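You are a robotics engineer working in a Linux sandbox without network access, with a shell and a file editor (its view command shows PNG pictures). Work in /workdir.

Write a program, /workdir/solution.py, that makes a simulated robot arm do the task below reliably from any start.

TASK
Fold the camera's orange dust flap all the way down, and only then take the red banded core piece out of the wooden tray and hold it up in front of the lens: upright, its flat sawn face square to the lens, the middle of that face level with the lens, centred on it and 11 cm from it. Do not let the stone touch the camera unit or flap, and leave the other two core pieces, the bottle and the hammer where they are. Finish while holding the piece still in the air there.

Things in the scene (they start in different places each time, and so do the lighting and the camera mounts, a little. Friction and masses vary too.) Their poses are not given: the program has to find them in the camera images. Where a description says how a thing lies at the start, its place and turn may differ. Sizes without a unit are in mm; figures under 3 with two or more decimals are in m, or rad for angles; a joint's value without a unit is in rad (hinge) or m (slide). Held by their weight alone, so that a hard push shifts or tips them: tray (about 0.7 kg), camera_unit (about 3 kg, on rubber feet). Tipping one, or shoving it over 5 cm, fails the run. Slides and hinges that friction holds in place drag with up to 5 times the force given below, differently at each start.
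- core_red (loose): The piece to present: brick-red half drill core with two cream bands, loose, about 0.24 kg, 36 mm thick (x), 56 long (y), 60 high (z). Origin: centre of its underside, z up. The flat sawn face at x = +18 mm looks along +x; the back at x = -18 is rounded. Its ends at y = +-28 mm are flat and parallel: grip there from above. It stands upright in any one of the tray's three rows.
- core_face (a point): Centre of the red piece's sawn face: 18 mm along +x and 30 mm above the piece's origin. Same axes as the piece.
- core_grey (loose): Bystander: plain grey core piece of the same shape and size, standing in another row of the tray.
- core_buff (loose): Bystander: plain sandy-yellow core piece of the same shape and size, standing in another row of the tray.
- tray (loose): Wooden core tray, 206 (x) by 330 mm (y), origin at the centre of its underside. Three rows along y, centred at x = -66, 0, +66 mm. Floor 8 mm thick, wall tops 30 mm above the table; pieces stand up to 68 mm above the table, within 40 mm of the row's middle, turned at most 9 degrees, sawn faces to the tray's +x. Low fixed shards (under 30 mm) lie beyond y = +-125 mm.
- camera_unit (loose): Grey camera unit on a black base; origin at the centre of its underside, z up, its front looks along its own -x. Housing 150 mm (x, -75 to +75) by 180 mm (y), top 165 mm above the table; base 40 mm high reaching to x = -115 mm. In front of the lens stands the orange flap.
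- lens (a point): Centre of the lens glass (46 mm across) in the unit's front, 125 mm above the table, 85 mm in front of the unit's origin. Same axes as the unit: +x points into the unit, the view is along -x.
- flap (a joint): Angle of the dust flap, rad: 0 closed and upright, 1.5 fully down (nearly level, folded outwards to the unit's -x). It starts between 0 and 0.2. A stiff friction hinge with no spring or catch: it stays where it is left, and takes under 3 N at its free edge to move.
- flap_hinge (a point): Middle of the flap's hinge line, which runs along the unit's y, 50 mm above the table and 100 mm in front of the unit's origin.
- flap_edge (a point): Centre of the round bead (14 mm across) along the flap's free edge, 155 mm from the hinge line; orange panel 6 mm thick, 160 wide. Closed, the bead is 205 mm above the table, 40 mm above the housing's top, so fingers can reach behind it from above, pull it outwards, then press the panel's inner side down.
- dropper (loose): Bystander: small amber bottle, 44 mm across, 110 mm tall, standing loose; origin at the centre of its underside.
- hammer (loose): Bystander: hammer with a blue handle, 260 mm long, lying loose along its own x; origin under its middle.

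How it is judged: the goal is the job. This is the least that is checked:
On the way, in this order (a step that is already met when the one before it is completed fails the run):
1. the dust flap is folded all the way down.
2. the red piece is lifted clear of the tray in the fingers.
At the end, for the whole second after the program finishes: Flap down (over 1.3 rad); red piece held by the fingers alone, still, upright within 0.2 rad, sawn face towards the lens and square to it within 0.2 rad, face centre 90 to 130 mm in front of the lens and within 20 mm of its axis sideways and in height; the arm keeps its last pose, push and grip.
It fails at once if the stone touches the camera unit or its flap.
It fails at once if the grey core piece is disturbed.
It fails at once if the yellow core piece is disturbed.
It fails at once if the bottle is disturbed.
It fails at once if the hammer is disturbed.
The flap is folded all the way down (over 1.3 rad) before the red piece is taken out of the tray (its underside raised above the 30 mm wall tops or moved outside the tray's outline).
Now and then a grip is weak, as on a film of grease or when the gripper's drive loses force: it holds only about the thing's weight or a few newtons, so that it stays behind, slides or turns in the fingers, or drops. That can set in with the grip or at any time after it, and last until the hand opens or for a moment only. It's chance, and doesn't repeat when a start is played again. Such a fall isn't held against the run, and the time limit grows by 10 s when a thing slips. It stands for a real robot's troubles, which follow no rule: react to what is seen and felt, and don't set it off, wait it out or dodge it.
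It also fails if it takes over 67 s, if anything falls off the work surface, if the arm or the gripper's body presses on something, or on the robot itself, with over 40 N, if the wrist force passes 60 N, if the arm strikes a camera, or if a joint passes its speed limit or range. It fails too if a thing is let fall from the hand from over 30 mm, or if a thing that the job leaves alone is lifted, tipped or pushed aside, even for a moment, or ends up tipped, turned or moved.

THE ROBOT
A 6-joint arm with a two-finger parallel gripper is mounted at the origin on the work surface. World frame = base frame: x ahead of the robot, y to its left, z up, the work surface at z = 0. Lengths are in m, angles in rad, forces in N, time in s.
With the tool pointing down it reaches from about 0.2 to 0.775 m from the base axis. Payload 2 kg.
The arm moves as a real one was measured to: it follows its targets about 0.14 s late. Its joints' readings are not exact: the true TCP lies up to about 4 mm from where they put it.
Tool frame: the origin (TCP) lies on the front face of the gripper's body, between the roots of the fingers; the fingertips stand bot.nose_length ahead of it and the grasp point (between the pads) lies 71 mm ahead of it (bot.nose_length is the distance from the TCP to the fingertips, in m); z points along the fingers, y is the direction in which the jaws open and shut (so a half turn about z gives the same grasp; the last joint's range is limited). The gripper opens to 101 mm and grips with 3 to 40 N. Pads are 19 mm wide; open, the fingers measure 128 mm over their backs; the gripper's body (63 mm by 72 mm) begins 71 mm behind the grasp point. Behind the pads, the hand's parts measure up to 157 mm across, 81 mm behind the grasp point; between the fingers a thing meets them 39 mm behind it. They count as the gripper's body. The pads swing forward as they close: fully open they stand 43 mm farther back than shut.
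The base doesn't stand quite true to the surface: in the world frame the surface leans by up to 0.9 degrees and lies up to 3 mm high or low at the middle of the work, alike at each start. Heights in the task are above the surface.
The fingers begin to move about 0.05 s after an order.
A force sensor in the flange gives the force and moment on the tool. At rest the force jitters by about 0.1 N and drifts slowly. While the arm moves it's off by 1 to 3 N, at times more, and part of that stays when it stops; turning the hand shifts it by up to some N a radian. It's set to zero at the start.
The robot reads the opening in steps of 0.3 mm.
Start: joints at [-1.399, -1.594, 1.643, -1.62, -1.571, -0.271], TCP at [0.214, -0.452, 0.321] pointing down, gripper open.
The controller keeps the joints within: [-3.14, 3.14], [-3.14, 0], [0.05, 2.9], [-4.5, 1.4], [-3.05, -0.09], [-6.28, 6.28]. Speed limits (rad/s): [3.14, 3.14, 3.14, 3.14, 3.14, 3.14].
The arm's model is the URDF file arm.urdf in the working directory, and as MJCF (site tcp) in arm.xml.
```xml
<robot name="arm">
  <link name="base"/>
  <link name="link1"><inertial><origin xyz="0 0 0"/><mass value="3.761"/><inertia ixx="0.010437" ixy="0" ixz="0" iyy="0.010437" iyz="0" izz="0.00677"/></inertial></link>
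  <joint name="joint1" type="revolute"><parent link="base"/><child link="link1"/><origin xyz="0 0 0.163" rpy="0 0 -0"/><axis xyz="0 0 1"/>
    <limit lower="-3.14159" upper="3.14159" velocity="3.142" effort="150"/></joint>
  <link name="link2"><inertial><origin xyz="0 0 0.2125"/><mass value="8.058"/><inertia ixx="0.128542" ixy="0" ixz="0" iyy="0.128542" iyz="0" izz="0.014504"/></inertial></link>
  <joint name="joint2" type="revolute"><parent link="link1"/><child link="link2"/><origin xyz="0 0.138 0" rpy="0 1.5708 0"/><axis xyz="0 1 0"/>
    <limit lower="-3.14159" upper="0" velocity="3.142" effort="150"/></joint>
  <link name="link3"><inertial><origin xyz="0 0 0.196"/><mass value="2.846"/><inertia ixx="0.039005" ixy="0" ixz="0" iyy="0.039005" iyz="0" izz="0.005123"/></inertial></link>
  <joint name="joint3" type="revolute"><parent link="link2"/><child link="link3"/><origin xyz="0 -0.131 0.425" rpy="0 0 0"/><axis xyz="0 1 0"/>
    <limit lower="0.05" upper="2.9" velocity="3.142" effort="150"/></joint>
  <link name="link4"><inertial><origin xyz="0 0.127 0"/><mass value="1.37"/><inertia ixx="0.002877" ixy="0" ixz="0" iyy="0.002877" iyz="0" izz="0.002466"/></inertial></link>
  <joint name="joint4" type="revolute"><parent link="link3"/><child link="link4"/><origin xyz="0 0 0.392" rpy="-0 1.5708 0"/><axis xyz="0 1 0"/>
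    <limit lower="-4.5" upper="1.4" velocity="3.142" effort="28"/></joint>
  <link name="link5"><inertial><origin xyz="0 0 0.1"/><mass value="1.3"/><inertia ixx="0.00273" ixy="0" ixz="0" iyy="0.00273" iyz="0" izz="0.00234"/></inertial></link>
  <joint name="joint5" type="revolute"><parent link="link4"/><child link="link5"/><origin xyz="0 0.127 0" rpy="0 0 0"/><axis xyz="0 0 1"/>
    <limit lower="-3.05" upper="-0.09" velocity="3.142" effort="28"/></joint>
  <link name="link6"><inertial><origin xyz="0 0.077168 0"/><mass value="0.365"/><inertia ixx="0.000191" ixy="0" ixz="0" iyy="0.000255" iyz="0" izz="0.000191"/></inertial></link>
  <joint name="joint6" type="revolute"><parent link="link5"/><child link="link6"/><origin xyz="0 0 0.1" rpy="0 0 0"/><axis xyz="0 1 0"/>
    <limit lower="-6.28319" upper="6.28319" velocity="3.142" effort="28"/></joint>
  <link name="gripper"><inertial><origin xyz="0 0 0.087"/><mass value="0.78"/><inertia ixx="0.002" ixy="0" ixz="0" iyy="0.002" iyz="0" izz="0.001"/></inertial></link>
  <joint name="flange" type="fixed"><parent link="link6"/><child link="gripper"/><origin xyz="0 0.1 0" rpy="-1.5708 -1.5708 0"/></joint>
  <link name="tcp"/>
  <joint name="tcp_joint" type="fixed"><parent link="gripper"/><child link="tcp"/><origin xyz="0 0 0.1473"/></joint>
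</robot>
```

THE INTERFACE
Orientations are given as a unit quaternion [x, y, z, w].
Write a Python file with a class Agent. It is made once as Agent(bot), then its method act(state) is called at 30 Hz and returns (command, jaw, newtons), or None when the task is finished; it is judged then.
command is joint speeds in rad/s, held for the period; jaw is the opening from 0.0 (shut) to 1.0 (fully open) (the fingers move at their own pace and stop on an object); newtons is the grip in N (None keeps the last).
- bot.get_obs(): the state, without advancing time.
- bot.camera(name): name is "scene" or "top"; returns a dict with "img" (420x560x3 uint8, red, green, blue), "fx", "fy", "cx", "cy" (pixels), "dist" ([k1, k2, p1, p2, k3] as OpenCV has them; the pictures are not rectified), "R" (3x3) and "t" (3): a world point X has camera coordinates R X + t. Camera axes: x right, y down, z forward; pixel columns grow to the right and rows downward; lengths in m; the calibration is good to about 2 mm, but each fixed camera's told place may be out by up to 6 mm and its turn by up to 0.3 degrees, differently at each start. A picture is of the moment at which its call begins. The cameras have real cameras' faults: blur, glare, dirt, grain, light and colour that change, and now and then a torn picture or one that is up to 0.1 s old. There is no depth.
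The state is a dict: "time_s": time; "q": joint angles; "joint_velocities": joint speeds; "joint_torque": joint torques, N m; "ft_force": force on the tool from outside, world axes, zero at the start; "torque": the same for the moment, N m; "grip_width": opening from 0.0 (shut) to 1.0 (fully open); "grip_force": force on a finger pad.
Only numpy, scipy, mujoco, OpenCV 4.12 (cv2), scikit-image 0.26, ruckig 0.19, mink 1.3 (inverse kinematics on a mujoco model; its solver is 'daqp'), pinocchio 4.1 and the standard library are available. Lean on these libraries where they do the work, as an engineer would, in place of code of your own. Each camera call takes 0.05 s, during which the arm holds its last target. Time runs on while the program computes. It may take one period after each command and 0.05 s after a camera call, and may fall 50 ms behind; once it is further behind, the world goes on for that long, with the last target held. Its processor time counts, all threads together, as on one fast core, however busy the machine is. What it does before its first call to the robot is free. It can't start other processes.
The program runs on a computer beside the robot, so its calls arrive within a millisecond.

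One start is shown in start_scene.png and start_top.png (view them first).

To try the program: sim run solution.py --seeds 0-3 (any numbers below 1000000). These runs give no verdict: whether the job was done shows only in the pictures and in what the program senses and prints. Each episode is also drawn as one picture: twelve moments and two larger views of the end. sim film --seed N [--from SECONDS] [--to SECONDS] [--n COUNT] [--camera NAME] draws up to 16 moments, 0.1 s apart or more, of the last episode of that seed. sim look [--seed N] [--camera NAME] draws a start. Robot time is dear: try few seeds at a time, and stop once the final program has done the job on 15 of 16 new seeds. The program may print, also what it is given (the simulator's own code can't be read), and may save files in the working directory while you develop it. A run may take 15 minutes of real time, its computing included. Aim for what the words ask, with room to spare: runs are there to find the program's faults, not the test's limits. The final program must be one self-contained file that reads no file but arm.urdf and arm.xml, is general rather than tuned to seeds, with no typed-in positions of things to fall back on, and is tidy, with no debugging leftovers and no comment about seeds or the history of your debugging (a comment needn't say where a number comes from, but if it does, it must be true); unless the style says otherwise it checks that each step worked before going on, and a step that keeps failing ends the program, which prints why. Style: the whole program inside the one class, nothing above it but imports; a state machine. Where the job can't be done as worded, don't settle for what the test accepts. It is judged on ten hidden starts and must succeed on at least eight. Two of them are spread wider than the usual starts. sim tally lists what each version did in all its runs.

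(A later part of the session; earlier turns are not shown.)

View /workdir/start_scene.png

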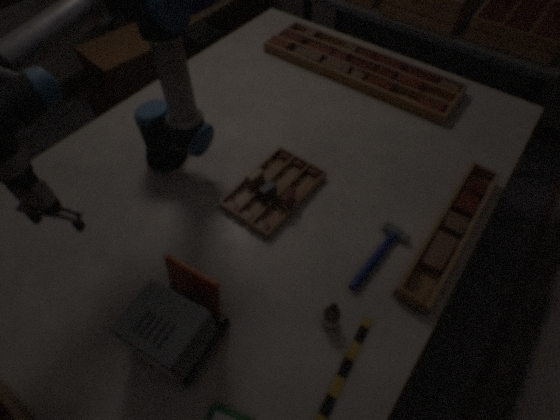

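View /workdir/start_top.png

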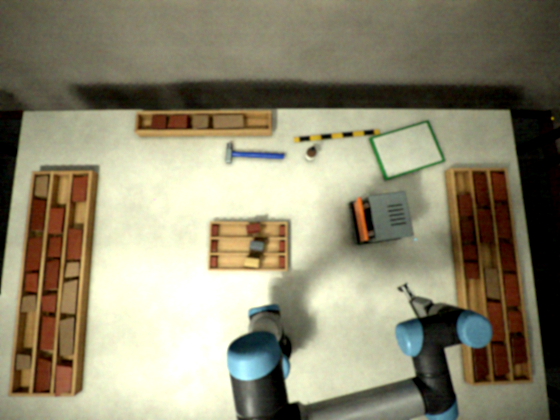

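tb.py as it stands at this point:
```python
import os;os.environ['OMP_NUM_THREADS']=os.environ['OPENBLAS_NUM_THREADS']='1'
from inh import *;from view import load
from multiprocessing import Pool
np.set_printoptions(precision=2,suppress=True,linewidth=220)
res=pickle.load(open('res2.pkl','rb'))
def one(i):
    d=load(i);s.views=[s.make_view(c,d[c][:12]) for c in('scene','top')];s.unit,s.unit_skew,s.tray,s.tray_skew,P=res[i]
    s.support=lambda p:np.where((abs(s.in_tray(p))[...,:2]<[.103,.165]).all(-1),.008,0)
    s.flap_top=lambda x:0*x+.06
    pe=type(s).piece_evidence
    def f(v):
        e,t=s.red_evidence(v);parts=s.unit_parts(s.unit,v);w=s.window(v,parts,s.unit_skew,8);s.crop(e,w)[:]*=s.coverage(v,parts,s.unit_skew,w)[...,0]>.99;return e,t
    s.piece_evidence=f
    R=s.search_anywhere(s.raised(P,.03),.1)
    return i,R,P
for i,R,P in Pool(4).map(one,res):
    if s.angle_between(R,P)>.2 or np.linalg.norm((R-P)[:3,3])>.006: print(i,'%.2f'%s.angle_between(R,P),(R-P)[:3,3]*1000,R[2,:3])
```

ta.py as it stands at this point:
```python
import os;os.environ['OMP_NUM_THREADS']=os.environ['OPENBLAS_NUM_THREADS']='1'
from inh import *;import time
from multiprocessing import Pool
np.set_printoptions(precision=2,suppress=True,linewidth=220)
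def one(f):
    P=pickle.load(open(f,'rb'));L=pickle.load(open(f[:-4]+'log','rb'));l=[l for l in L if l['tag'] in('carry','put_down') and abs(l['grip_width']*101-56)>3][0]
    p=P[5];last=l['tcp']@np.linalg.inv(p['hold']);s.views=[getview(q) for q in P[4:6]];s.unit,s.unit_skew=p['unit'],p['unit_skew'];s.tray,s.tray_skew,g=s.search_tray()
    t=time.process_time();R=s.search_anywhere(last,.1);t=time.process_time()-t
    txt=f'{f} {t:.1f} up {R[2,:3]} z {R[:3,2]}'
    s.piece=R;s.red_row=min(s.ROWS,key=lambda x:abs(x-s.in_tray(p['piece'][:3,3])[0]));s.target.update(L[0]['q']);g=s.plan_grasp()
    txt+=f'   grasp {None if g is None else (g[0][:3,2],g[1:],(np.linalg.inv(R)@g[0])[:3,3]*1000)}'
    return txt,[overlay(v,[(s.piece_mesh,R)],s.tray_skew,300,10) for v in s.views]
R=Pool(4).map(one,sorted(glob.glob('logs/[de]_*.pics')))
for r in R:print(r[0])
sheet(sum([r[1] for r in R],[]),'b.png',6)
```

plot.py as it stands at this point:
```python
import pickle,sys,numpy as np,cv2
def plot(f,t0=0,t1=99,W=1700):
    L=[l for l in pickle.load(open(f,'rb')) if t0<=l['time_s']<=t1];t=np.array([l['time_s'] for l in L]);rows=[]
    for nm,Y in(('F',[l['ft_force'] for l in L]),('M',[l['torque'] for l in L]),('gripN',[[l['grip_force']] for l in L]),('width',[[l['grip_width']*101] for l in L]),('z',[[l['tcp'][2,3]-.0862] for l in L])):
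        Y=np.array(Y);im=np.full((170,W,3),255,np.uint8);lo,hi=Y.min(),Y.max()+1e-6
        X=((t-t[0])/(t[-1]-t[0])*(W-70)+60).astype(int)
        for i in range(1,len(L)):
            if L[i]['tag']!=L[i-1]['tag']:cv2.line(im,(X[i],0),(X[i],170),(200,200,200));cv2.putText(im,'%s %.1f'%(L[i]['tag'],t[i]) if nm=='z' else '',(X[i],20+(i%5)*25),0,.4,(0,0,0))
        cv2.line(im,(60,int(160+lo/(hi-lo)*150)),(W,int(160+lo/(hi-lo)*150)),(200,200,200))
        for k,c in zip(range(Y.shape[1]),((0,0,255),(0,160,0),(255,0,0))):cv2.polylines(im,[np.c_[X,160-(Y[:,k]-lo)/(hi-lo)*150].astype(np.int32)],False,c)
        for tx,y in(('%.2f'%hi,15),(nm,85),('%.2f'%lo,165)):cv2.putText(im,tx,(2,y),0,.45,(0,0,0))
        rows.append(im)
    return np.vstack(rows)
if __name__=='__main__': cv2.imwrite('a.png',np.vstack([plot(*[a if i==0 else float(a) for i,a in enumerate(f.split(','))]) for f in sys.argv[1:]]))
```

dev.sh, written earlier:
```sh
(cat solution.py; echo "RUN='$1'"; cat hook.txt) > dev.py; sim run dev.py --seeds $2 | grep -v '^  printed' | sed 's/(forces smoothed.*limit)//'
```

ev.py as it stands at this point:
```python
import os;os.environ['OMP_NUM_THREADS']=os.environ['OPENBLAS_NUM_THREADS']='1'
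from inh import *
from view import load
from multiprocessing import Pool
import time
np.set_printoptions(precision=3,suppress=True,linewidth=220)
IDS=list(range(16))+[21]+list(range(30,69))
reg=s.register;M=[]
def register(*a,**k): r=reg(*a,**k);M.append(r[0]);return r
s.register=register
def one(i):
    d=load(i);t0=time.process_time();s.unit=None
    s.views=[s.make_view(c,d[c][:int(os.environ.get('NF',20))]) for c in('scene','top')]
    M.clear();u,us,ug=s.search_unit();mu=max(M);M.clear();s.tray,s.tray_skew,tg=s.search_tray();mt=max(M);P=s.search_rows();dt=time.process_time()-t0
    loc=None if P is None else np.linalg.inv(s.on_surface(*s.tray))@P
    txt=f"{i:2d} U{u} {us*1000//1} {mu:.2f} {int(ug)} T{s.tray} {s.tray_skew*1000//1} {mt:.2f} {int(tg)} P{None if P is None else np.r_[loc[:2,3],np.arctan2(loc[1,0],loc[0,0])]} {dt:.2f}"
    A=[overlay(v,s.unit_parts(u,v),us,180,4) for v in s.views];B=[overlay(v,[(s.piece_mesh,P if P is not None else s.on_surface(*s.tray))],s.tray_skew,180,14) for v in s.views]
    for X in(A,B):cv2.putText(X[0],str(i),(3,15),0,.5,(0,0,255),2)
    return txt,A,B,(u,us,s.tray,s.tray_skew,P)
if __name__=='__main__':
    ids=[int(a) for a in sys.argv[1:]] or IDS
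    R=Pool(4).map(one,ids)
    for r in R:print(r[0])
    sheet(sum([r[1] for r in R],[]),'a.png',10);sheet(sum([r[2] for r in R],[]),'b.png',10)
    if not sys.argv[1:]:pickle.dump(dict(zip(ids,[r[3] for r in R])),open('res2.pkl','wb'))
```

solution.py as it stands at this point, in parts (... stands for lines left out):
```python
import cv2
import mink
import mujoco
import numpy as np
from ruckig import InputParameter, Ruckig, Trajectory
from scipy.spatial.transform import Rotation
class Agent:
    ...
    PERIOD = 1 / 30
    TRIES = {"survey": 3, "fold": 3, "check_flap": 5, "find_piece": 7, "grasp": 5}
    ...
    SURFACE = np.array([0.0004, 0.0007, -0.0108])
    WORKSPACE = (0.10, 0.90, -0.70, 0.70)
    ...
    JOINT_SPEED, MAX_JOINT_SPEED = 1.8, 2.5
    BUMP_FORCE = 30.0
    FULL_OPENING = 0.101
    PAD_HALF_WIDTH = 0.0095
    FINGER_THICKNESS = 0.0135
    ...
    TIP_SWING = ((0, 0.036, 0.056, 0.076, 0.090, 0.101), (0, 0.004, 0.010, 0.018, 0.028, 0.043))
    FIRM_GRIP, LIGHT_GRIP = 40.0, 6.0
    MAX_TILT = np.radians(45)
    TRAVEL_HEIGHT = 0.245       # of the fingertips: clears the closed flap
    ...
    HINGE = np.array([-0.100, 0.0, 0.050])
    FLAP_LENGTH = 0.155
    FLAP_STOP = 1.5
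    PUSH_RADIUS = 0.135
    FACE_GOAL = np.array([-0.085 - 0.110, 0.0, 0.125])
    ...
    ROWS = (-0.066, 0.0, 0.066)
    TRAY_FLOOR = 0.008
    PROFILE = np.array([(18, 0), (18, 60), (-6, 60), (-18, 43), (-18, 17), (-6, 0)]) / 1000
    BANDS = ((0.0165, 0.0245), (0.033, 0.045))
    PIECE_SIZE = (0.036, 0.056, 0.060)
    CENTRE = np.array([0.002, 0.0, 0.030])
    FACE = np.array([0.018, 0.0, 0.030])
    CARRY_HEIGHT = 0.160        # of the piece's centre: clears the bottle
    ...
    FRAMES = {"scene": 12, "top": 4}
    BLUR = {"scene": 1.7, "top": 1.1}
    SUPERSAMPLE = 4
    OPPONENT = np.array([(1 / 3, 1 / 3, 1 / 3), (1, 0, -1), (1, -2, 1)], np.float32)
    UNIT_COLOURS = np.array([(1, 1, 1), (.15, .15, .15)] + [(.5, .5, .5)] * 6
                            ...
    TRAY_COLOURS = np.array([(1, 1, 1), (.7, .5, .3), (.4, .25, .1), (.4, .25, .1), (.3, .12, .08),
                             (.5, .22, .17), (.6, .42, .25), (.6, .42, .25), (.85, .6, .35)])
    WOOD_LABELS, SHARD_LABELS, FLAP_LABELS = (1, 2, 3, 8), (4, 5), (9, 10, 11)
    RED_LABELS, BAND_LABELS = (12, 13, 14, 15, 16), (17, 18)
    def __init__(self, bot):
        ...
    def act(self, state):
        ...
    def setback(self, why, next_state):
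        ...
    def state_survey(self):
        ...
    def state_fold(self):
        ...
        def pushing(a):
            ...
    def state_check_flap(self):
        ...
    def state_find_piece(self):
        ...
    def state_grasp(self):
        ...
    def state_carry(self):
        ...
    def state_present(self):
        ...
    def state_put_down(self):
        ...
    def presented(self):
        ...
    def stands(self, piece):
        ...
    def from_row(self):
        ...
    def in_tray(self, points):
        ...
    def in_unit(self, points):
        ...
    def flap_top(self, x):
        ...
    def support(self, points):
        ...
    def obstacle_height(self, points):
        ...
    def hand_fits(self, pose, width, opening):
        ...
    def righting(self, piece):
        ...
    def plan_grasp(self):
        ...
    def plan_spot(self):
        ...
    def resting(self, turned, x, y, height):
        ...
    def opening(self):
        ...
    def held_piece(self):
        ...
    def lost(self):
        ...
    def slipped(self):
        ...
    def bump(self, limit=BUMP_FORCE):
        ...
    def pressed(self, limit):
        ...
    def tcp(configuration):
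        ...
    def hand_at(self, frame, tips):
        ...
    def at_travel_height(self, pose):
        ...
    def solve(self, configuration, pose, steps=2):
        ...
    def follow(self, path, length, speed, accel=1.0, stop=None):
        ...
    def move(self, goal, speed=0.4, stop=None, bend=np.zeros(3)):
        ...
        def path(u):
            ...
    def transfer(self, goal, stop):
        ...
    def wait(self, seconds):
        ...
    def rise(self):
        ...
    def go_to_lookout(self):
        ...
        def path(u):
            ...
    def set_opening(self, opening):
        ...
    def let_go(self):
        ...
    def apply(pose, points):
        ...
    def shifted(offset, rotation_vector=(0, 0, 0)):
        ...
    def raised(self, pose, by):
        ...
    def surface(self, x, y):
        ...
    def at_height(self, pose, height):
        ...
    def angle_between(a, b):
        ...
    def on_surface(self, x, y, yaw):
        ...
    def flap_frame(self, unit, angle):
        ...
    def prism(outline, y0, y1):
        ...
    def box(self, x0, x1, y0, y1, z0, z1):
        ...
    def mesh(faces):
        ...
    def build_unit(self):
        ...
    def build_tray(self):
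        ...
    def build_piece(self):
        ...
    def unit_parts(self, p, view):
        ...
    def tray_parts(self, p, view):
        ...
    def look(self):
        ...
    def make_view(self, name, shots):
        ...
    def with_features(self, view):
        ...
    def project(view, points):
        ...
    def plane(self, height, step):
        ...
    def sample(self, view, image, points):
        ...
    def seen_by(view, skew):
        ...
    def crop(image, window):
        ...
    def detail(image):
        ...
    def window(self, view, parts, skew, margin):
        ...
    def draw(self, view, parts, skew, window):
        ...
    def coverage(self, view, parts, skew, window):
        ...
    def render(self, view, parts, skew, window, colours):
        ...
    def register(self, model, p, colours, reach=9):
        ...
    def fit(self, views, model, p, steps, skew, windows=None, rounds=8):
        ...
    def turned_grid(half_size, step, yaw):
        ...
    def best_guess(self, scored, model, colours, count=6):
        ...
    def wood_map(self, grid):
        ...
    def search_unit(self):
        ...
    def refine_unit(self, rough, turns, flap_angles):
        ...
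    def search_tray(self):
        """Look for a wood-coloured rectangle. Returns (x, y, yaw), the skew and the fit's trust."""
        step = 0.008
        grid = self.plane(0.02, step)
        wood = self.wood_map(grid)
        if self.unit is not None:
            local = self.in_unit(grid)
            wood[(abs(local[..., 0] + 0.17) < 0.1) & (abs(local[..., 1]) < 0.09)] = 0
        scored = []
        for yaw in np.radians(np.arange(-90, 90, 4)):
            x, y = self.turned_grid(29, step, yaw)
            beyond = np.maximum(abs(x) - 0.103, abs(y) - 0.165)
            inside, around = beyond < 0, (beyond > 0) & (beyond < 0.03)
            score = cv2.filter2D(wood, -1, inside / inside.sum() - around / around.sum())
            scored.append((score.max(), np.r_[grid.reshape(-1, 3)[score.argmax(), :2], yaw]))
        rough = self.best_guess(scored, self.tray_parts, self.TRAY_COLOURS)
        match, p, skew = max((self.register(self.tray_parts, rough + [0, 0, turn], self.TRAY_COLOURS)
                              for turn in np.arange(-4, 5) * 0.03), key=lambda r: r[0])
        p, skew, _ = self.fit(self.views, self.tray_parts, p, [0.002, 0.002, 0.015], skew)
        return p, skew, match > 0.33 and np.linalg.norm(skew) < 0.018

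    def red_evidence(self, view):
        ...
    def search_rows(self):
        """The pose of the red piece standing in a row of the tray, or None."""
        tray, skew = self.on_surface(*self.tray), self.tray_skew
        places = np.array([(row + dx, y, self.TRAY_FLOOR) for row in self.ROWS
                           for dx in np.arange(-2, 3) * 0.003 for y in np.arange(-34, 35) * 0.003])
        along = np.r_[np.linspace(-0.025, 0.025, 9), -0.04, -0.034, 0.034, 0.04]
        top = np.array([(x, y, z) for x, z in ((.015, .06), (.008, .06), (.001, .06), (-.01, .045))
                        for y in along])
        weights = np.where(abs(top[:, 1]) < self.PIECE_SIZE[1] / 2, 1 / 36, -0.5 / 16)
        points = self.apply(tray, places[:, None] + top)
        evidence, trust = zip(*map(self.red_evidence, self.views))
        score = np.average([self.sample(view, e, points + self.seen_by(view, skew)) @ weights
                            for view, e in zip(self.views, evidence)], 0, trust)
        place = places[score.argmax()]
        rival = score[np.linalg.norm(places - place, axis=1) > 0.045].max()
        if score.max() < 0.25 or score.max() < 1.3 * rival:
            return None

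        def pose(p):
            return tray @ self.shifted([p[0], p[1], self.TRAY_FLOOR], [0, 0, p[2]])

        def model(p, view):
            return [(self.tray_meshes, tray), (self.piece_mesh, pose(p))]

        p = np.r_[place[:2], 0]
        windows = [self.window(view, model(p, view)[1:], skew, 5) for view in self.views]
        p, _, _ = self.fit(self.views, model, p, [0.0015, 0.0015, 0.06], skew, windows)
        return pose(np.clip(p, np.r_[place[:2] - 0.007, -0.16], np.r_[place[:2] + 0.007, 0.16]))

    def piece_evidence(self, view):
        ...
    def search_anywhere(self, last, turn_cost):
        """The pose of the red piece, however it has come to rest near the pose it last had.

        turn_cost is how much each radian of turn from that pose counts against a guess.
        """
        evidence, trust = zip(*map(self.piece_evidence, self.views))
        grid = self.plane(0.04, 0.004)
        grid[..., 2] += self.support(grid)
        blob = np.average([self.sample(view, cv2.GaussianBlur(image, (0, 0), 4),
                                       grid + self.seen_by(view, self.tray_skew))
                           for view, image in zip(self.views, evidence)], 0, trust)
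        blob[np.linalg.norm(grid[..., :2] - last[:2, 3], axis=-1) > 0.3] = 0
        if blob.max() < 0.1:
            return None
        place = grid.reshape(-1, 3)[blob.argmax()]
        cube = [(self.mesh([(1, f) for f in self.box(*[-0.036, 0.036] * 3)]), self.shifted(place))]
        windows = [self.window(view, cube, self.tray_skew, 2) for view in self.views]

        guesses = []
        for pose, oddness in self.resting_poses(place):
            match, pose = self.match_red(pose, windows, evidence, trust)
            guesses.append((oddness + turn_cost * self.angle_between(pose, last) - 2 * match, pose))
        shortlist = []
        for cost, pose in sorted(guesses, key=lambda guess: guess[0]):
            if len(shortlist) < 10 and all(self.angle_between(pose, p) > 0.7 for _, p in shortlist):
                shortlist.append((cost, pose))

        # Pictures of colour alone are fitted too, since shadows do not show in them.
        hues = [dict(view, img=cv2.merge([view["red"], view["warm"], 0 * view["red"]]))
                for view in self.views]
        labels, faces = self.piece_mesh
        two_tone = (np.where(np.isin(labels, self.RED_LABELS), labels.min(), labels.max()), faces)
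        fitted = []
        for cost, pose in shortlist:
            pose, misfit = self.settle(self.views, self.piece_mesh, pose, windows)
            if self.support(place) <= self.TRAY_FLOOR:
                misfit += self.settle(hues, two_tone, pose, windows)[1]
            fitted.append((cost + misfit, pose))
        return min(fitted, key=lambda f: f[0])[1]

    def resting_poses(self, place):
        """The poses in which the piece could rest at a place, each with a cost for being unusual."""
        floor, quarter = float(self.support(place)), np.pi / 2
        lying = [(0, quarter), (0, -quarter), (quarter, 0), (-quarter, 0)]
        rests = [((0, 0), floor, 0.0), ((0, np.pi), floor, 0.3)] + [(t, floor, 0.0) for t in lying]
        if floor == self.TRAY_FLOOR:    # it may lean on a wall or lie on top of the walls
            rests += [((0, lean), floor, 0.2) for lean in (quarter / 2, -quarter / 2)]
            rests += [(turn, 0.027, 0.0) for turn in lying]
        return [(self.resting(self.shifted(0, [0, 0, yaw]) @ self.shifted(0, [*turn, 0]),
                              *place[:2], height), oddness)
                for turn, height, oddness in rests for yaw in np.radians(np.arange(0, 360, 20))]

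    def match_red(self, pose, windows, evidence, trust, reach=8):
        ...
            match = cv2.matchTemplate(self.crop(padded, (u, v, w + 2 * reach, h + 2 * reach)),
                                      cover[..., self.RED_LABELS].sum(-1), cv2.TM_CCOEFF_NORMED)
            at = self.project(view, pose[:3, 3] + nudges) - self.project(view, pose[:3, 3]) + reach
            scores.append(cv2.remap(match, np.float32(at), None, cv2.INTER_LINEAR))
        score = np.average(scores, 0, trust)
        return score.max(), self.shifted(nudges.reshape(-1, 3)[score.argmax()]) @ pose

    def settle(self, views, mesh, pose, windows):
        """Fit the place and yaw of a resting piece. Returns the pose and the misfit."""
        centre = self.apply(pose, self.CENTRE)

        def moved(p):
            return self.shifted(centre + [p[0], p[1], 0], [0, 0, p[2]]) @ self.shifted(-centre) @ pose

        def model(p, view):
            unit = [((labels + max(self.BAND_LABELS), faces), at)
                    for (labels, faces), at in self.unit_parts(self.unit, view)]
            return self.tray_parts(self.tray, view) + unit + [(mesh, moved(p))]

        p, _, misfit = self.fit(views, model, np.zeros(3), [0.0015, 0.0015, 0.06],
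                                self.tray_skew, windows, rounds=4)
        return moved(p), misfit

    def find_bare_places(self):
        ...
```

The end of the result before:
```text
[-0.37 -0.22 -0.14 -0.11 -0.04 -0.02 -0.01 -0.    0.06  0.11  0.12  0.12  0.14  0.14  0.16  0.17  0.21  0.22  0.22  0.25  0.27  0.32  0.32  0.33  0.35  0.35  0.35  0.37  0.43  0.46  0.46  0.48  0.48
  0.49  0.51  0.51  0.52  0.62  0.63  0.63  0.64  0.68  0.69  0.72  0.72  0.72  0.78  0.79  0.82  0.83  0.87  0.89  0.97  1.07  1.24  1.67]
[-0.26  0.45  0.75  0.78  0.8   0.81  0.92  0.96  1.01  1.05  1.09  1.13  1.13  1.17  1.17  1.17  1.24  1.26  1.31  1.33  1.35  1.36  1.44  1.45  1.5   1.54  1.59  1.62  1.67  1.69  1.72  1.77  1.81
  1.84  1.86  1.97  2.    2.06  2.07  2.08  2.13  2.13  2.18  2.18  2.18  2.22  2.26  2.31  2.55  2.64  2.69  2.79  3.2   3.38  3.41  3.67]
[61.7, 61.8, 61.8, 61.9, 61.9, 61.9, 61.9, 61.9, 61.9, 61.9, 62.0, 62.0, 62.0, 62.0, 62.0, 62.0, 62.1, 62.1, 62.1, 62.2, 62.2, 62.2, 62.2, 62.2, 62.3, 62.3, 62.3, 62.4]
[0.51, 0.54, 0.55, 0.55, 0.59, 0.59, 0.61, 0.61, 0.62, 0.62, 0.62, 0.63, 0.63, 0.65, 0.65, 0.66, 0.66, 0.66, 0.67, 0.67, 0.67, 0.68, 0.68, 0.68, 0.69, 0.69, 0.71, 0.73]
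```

```bash
cd /workdir; python - <<'E'
s=open('solution.py').read()
def rep(a,b,n=1):
    global s
    assert a in s,a
    s=s.replace(a,b)
a=s.index("        # Pictures of colour alone");b=s.index("    def resting_poses")
s=s[:a]+'''        fitted = [(cost, *self.judge(pose, windows)) for cost, pose in shortlist]
        return min(fitted, key=lambda f: f[0] + f[2])[1]

'''+s[b:]
rep('''    def settle(self, views, mesh, pose, windows):''','''    def judge(self, pose, windows):
        """Fit a resting pose. Its misfit also counts pictures of hue alone, which show no shadows."""
        pose, misfit = self.settle(self.views, self.piece_mesh, pose, windows)
        if self.support(self.apply(pose, self.CENTRE)) <= self.TRAY_FLOOR:
            hues = [dict(view, img=cv2.merge([view["red"], view["warm"], 0 * view["red"]]))
                    for view in self.views]
            labels, faces = self.piece_mesh
            two_tone = np.where(np.isin(labels, self.RED_LABELS), labels.min(), labels.max())
            misfit += self.settle(hues, (two_tone, faces), pose, windows)[1]
        return pose, misfit

    def settle(self, views, mesh, pose, windows):''')
rep('''        return pose(np.clip(p, np.r_[place[:2] - 0.007, -0.16], np.r_[place[:2] + 0.007, 0.16]))
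''','''        found = pose(np.clip(p, np.r_[place[:2] - 0.007, -0.16], np.r_[place[:2] + 0.007, 0.16]))
        # The tray looks the same from both sides: its +x is taken to point away from the robot,
        # unless the piece's shape clearly says otherwise.
        turned, misfit = self.judge(found @ self.shifted([0.004, 0, 0], [0, 0, np.pi]), windows)
        return turned if misfit < self.judge(found, windows)[1] - 1.0 else found
''')
rep('''        if self.support(self.apply(pose, self.CENTRE)) <= self.TRAY_FLOOR:
''','''        if with_hues:
''')
rep("def judge(self, pose, windows):","def judge(self, pose, windows, with_hues=True):")
rep('''        fitted = [(cost, *self.judge(pose, windows)) for cost, pose in shortlist]''','''        off_flap = self.support(place) <= self.TRAY_FLOOR
        fitted = [(cost, *self.judge(pose, windows, off_flap)) for cost, pose in shortlist]''')
rep('''        if self.unit is not None:
            local = self.in_unit(grid)
            wood[(abs(local[..., 0] + 0.17) < 0.1) & (abs(local[..., 1]) < 0.09)] = 0
''','''        local = self.in_unit(grid)
        wood[(abs(local[..., 0] + 0.17) < 0.1) & (abs(local[..., 1]) < 0.09)] = 0    # the flap
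''')
open('solution.py','w').write(s)
t=open('ev.py').read().replace("mu=max(M);","mu=max(M);s.unit,s.unit_skew=u,us;");open('ev.py','w').write(t)
E
NF=12 python ev.py > ev.out;  grep -c -E 'None| 0 [TP]' ev.out; python - <<'E'
import re,numpy as np
P=np.array([[float(x) for x in re.search(r'P\[([^]]*)\]',l).group(1).split()] for l in open('/workdir/ev.out')]);print(abs(P[:,2]).max())
E
python tb.py; python ta.py | cut -c1-60; bash dev.sh g 21,47,48,39,61,8
```

```text
0
0.16
21 3.13 [ 2.74  1.47 -0.04] [0. 0. 1.]
logs/d_399381.pics 0.5 up [1. 0. 0.] z [-0.35  0.94  0.  ]  
logs/d_421486.pics 0.7 up [ 0. -1.  0.] z [-0.12  0.99  0.  
logs/d_434442.pics 0.6 up [0. 0. 1.] z [0. 0. 1.]   grasp (a
logs/d_531298.pics 0.4 up [1. 0. 0.] z [-0.16  0.99  0.  ]  
logs/d_535459.pics 0.6 up [0. 1. 0.] z [0.67 0.74 0.  ]   gr
logs/d_538470.pics 0.7 up [0. 0. 1.] z [0. 0. 1.]   grasp (a
logs/d_560333.pics 0.6 up [0. 1. 0.] z [-0.86 -0.51  0.  ]  
logs/d_595403.pics 0.6 up [0. 0. 1.] z [0. 0. 1.]   grasp (a
logs/e_399381.pics 0.4 up [-1.  0.  0.] z [ 0.35 -0.94  0.  
logs/e_421486.pics 0.7 up [1. 0. 0.] z [-1.    0.03  0.  ]  
logs/e_531298.pics 0.7 up [0. 1. 0.] z [ 1.   -0.05  0.  ]  
logs/e_560333.pics 0.7 up [0.71 0.   0.71] z [-0.7   0.1   0
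seed 21: ran (23.06 s, 0.82 s of it while the program computed)
  peaks : {'wrist_N': 13.04, 'joint_speed': 0.52}
    log g_464354
    0.0 survey [ 0.465 -0.355 -1.801  0.113] [0.004 0.001]
    11.3 check_flap [ 0.465 -0.357 -1.802  1.5  ] [0.004 0.002]
    17.8 grasp [0.583 0.132 0.23 ] [0.632 0.196 0.007] up [-0.003 -0.01   1.   ] w 55.4 tilt 0.01 -> carry
    Done.
    width 55.4-55.4 force 41.9-42.2 Fz end -2.5
seed 47: ran (23.49 s, 0.76 s of it while the program computed)
  peaks : {'wrist_N': 9.23, 'joint_speed': 0.44}
    log g_648270
    0.0 survey [ 0.648 -0.27  -1.788  0.188] [0.003 0.003]
    11.9 check_flap [ 0.649 -0.271 -1.786  1.5  ] [0.004 0.004]
    18.5 grasp [0.644 0.224 0.008] [0.644 0.252 0.006] up [ 0.    -0.011  1.   ] w 55.4 tilt 0.01 -> carry
    Done.
    width 55.4-55.4 force 41.8-42.1 Fz end -2.8
seed 48: ran (22.72 s, 0.72 s of it while the program computed)
  peaks : {'wrist_N': 11.45, 'joint_speed': 0.43}
    log g_495495
    0.0 survey [ 0.495 -0.496 -1.464  0.124] [ 0.001 -0.   ]
    10.8 check_flap [ 0.497 -0.499 -1.456  1.5  ] [ 0.002 -0.   ]
    17.1 grasp [0.649 0.258 0.138] [0.593 0.178 0.007] up [-0.    -0.011  1.   ] w 55.4 tilt 0.01 -> carry
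    Done.
    width 55.4-55.4 force 41.7-42.1 Fz end -3.1
seed 39: ran (22.17 s, 0.67 s of it while the program computed)
  peaks : {'wrist_N': 11.2, 'joint_speed': 0.51}
    log g_423340
    0.0 survey [ 0.424 -0.34  -1.685  0.117] [-0.003 -0.002]
    11.1 check_flap [ 0.424 -0.341 -1.678  1.5  ] [-0.003 -0.002]
    17.1 grasp [0.447 0.145 0.222] [0.526 0.075 0.008] up [-0.001 -0.011  1.   ] w 55.6 tilt 0.01 -> carry
    Done.
    width 55.4-55.6 force 41.3-41.8 Fz end -1.7
seed 61: ran (37.93 s, 1.69 s of it while the program computed)
  peaks : {'wrist_N': 13.3, 'joint_speed': 0.45}
    log g_519352
    0.0 survey [ 0.519 -0.352 -1.46   0.09 ] [-0.    -0.002]
    11.2 check_flap [ 0.52  -0.353 -1.453  1.5  ] [-0.    -0.002]
    17.4 grasp [ 0.588  0.126 -0.155] [0.521 0.16  0.007] up [ 0.002 -0.011  1.   ] w 55.6 tilt 0.01 -> carry
    18.8 s, carry: the piece slipped
    24.5 put_down [0.523 0.161 0.33 ]
    33.1 grasp [ 0.588  0.126 -0.157] [0.522 0.165 0.007] up [0. 0. 1.] w 55.6 tilt 0.00 -> carry
    Done.
    width 55.4-55.6 force 40.2-42.3 Fz end -3.1
seed 8: ran (22.02 s, 0.78 s of it while the program computed)
  peaks : {'wrist_N': 16.28, 'joint_speed': 0.46}
    log g_419402
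    0.0 survey [ 0.419 -0.403 -1.414  0.171] [-0.003  0.   ]
    10.6 check_flap [ 0.42  -0.405 -1.404  1.5  ] [-0.003 -0.   ]
    16.9 grasp [ 0.436  0.119 -0.201] [0.453 0.194 0.007] up [ 0.004 -0.01   1.   ] w 55.6 tilt 0.01 -> carry
    Done.
    width 55.6-55.6 force 39.7-41.9 Fz end -2.5
seed 8 drawn, picture: /workdir/pics/film_111_8.png
seed 21 drawn, picture: /workdir/pics/film_111_21.png
seed 39 drawn, picture: /workdir/pics/film_111_39.png
seed 47 drawn, picture: /workdir/pics/film_111_47.png
seed 48 drawn, picture: /workdir/pics/film_111_48.png
seed 61 drawn, picture: /workdir/pics/film_111_61.png
6 run
```

```bash
cd /workdir; python plot.py logs/g_519352.log,16,26 
```

View /workdir/a.png

View /workdir/pics/film_111_47.png

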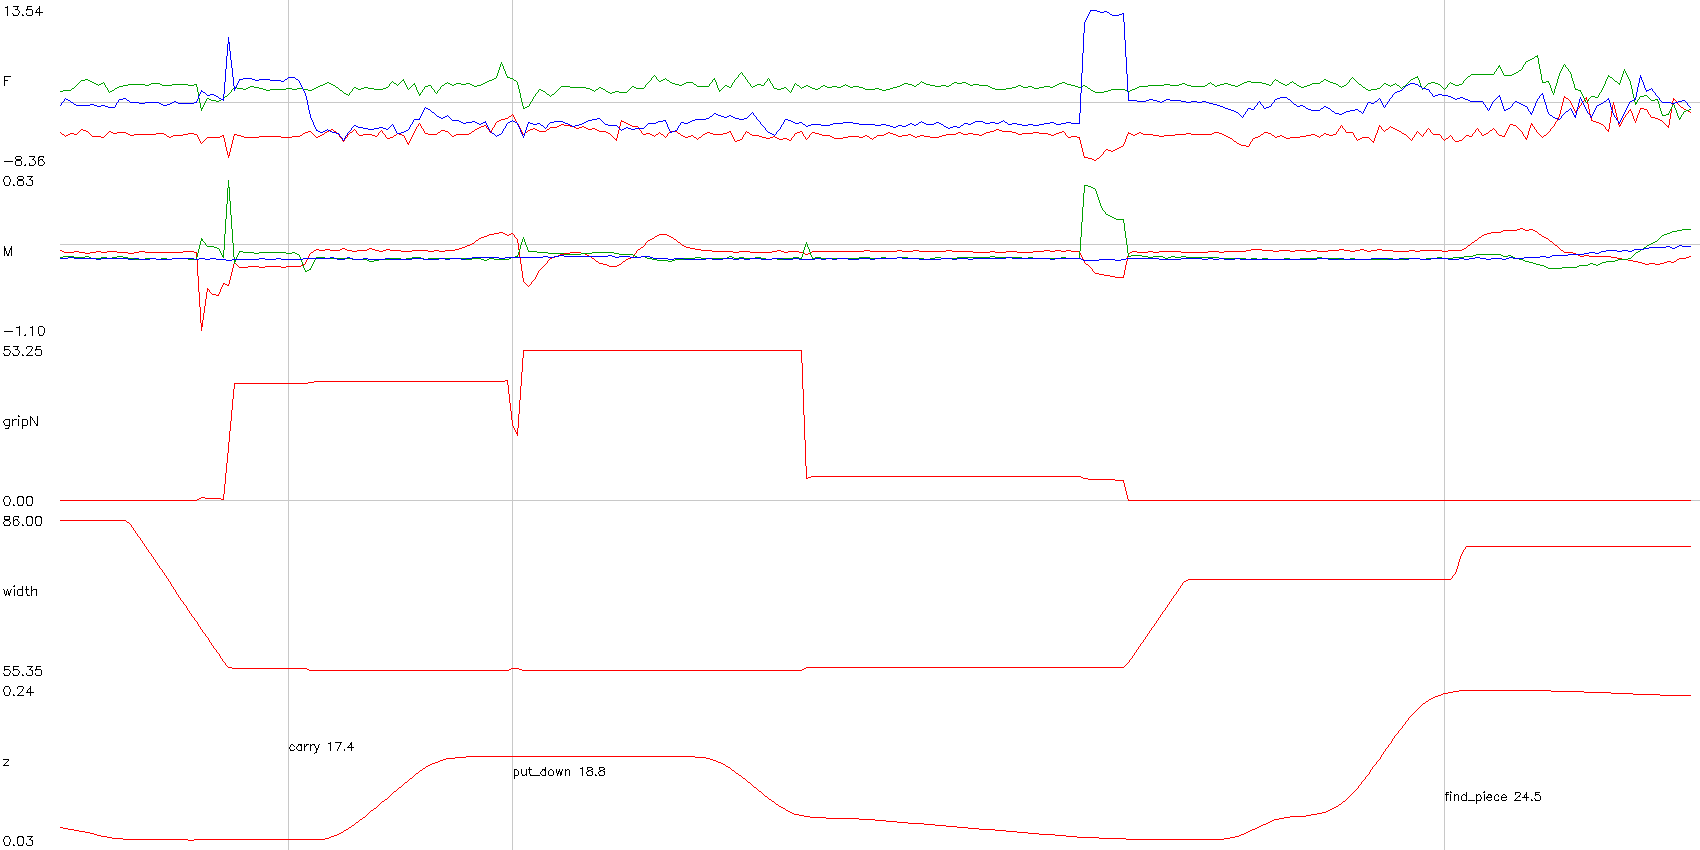

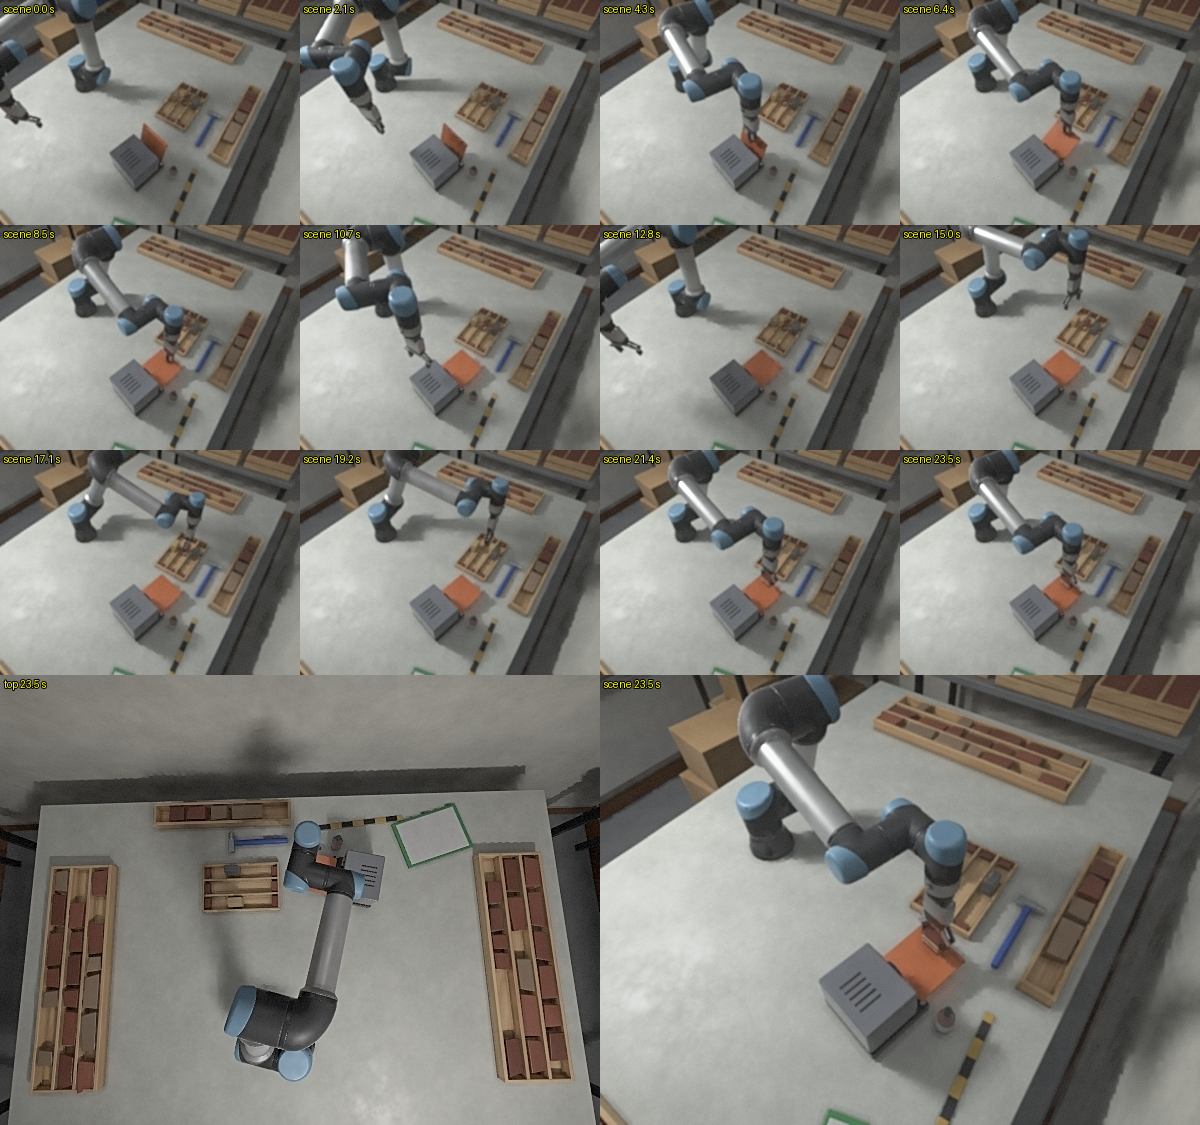

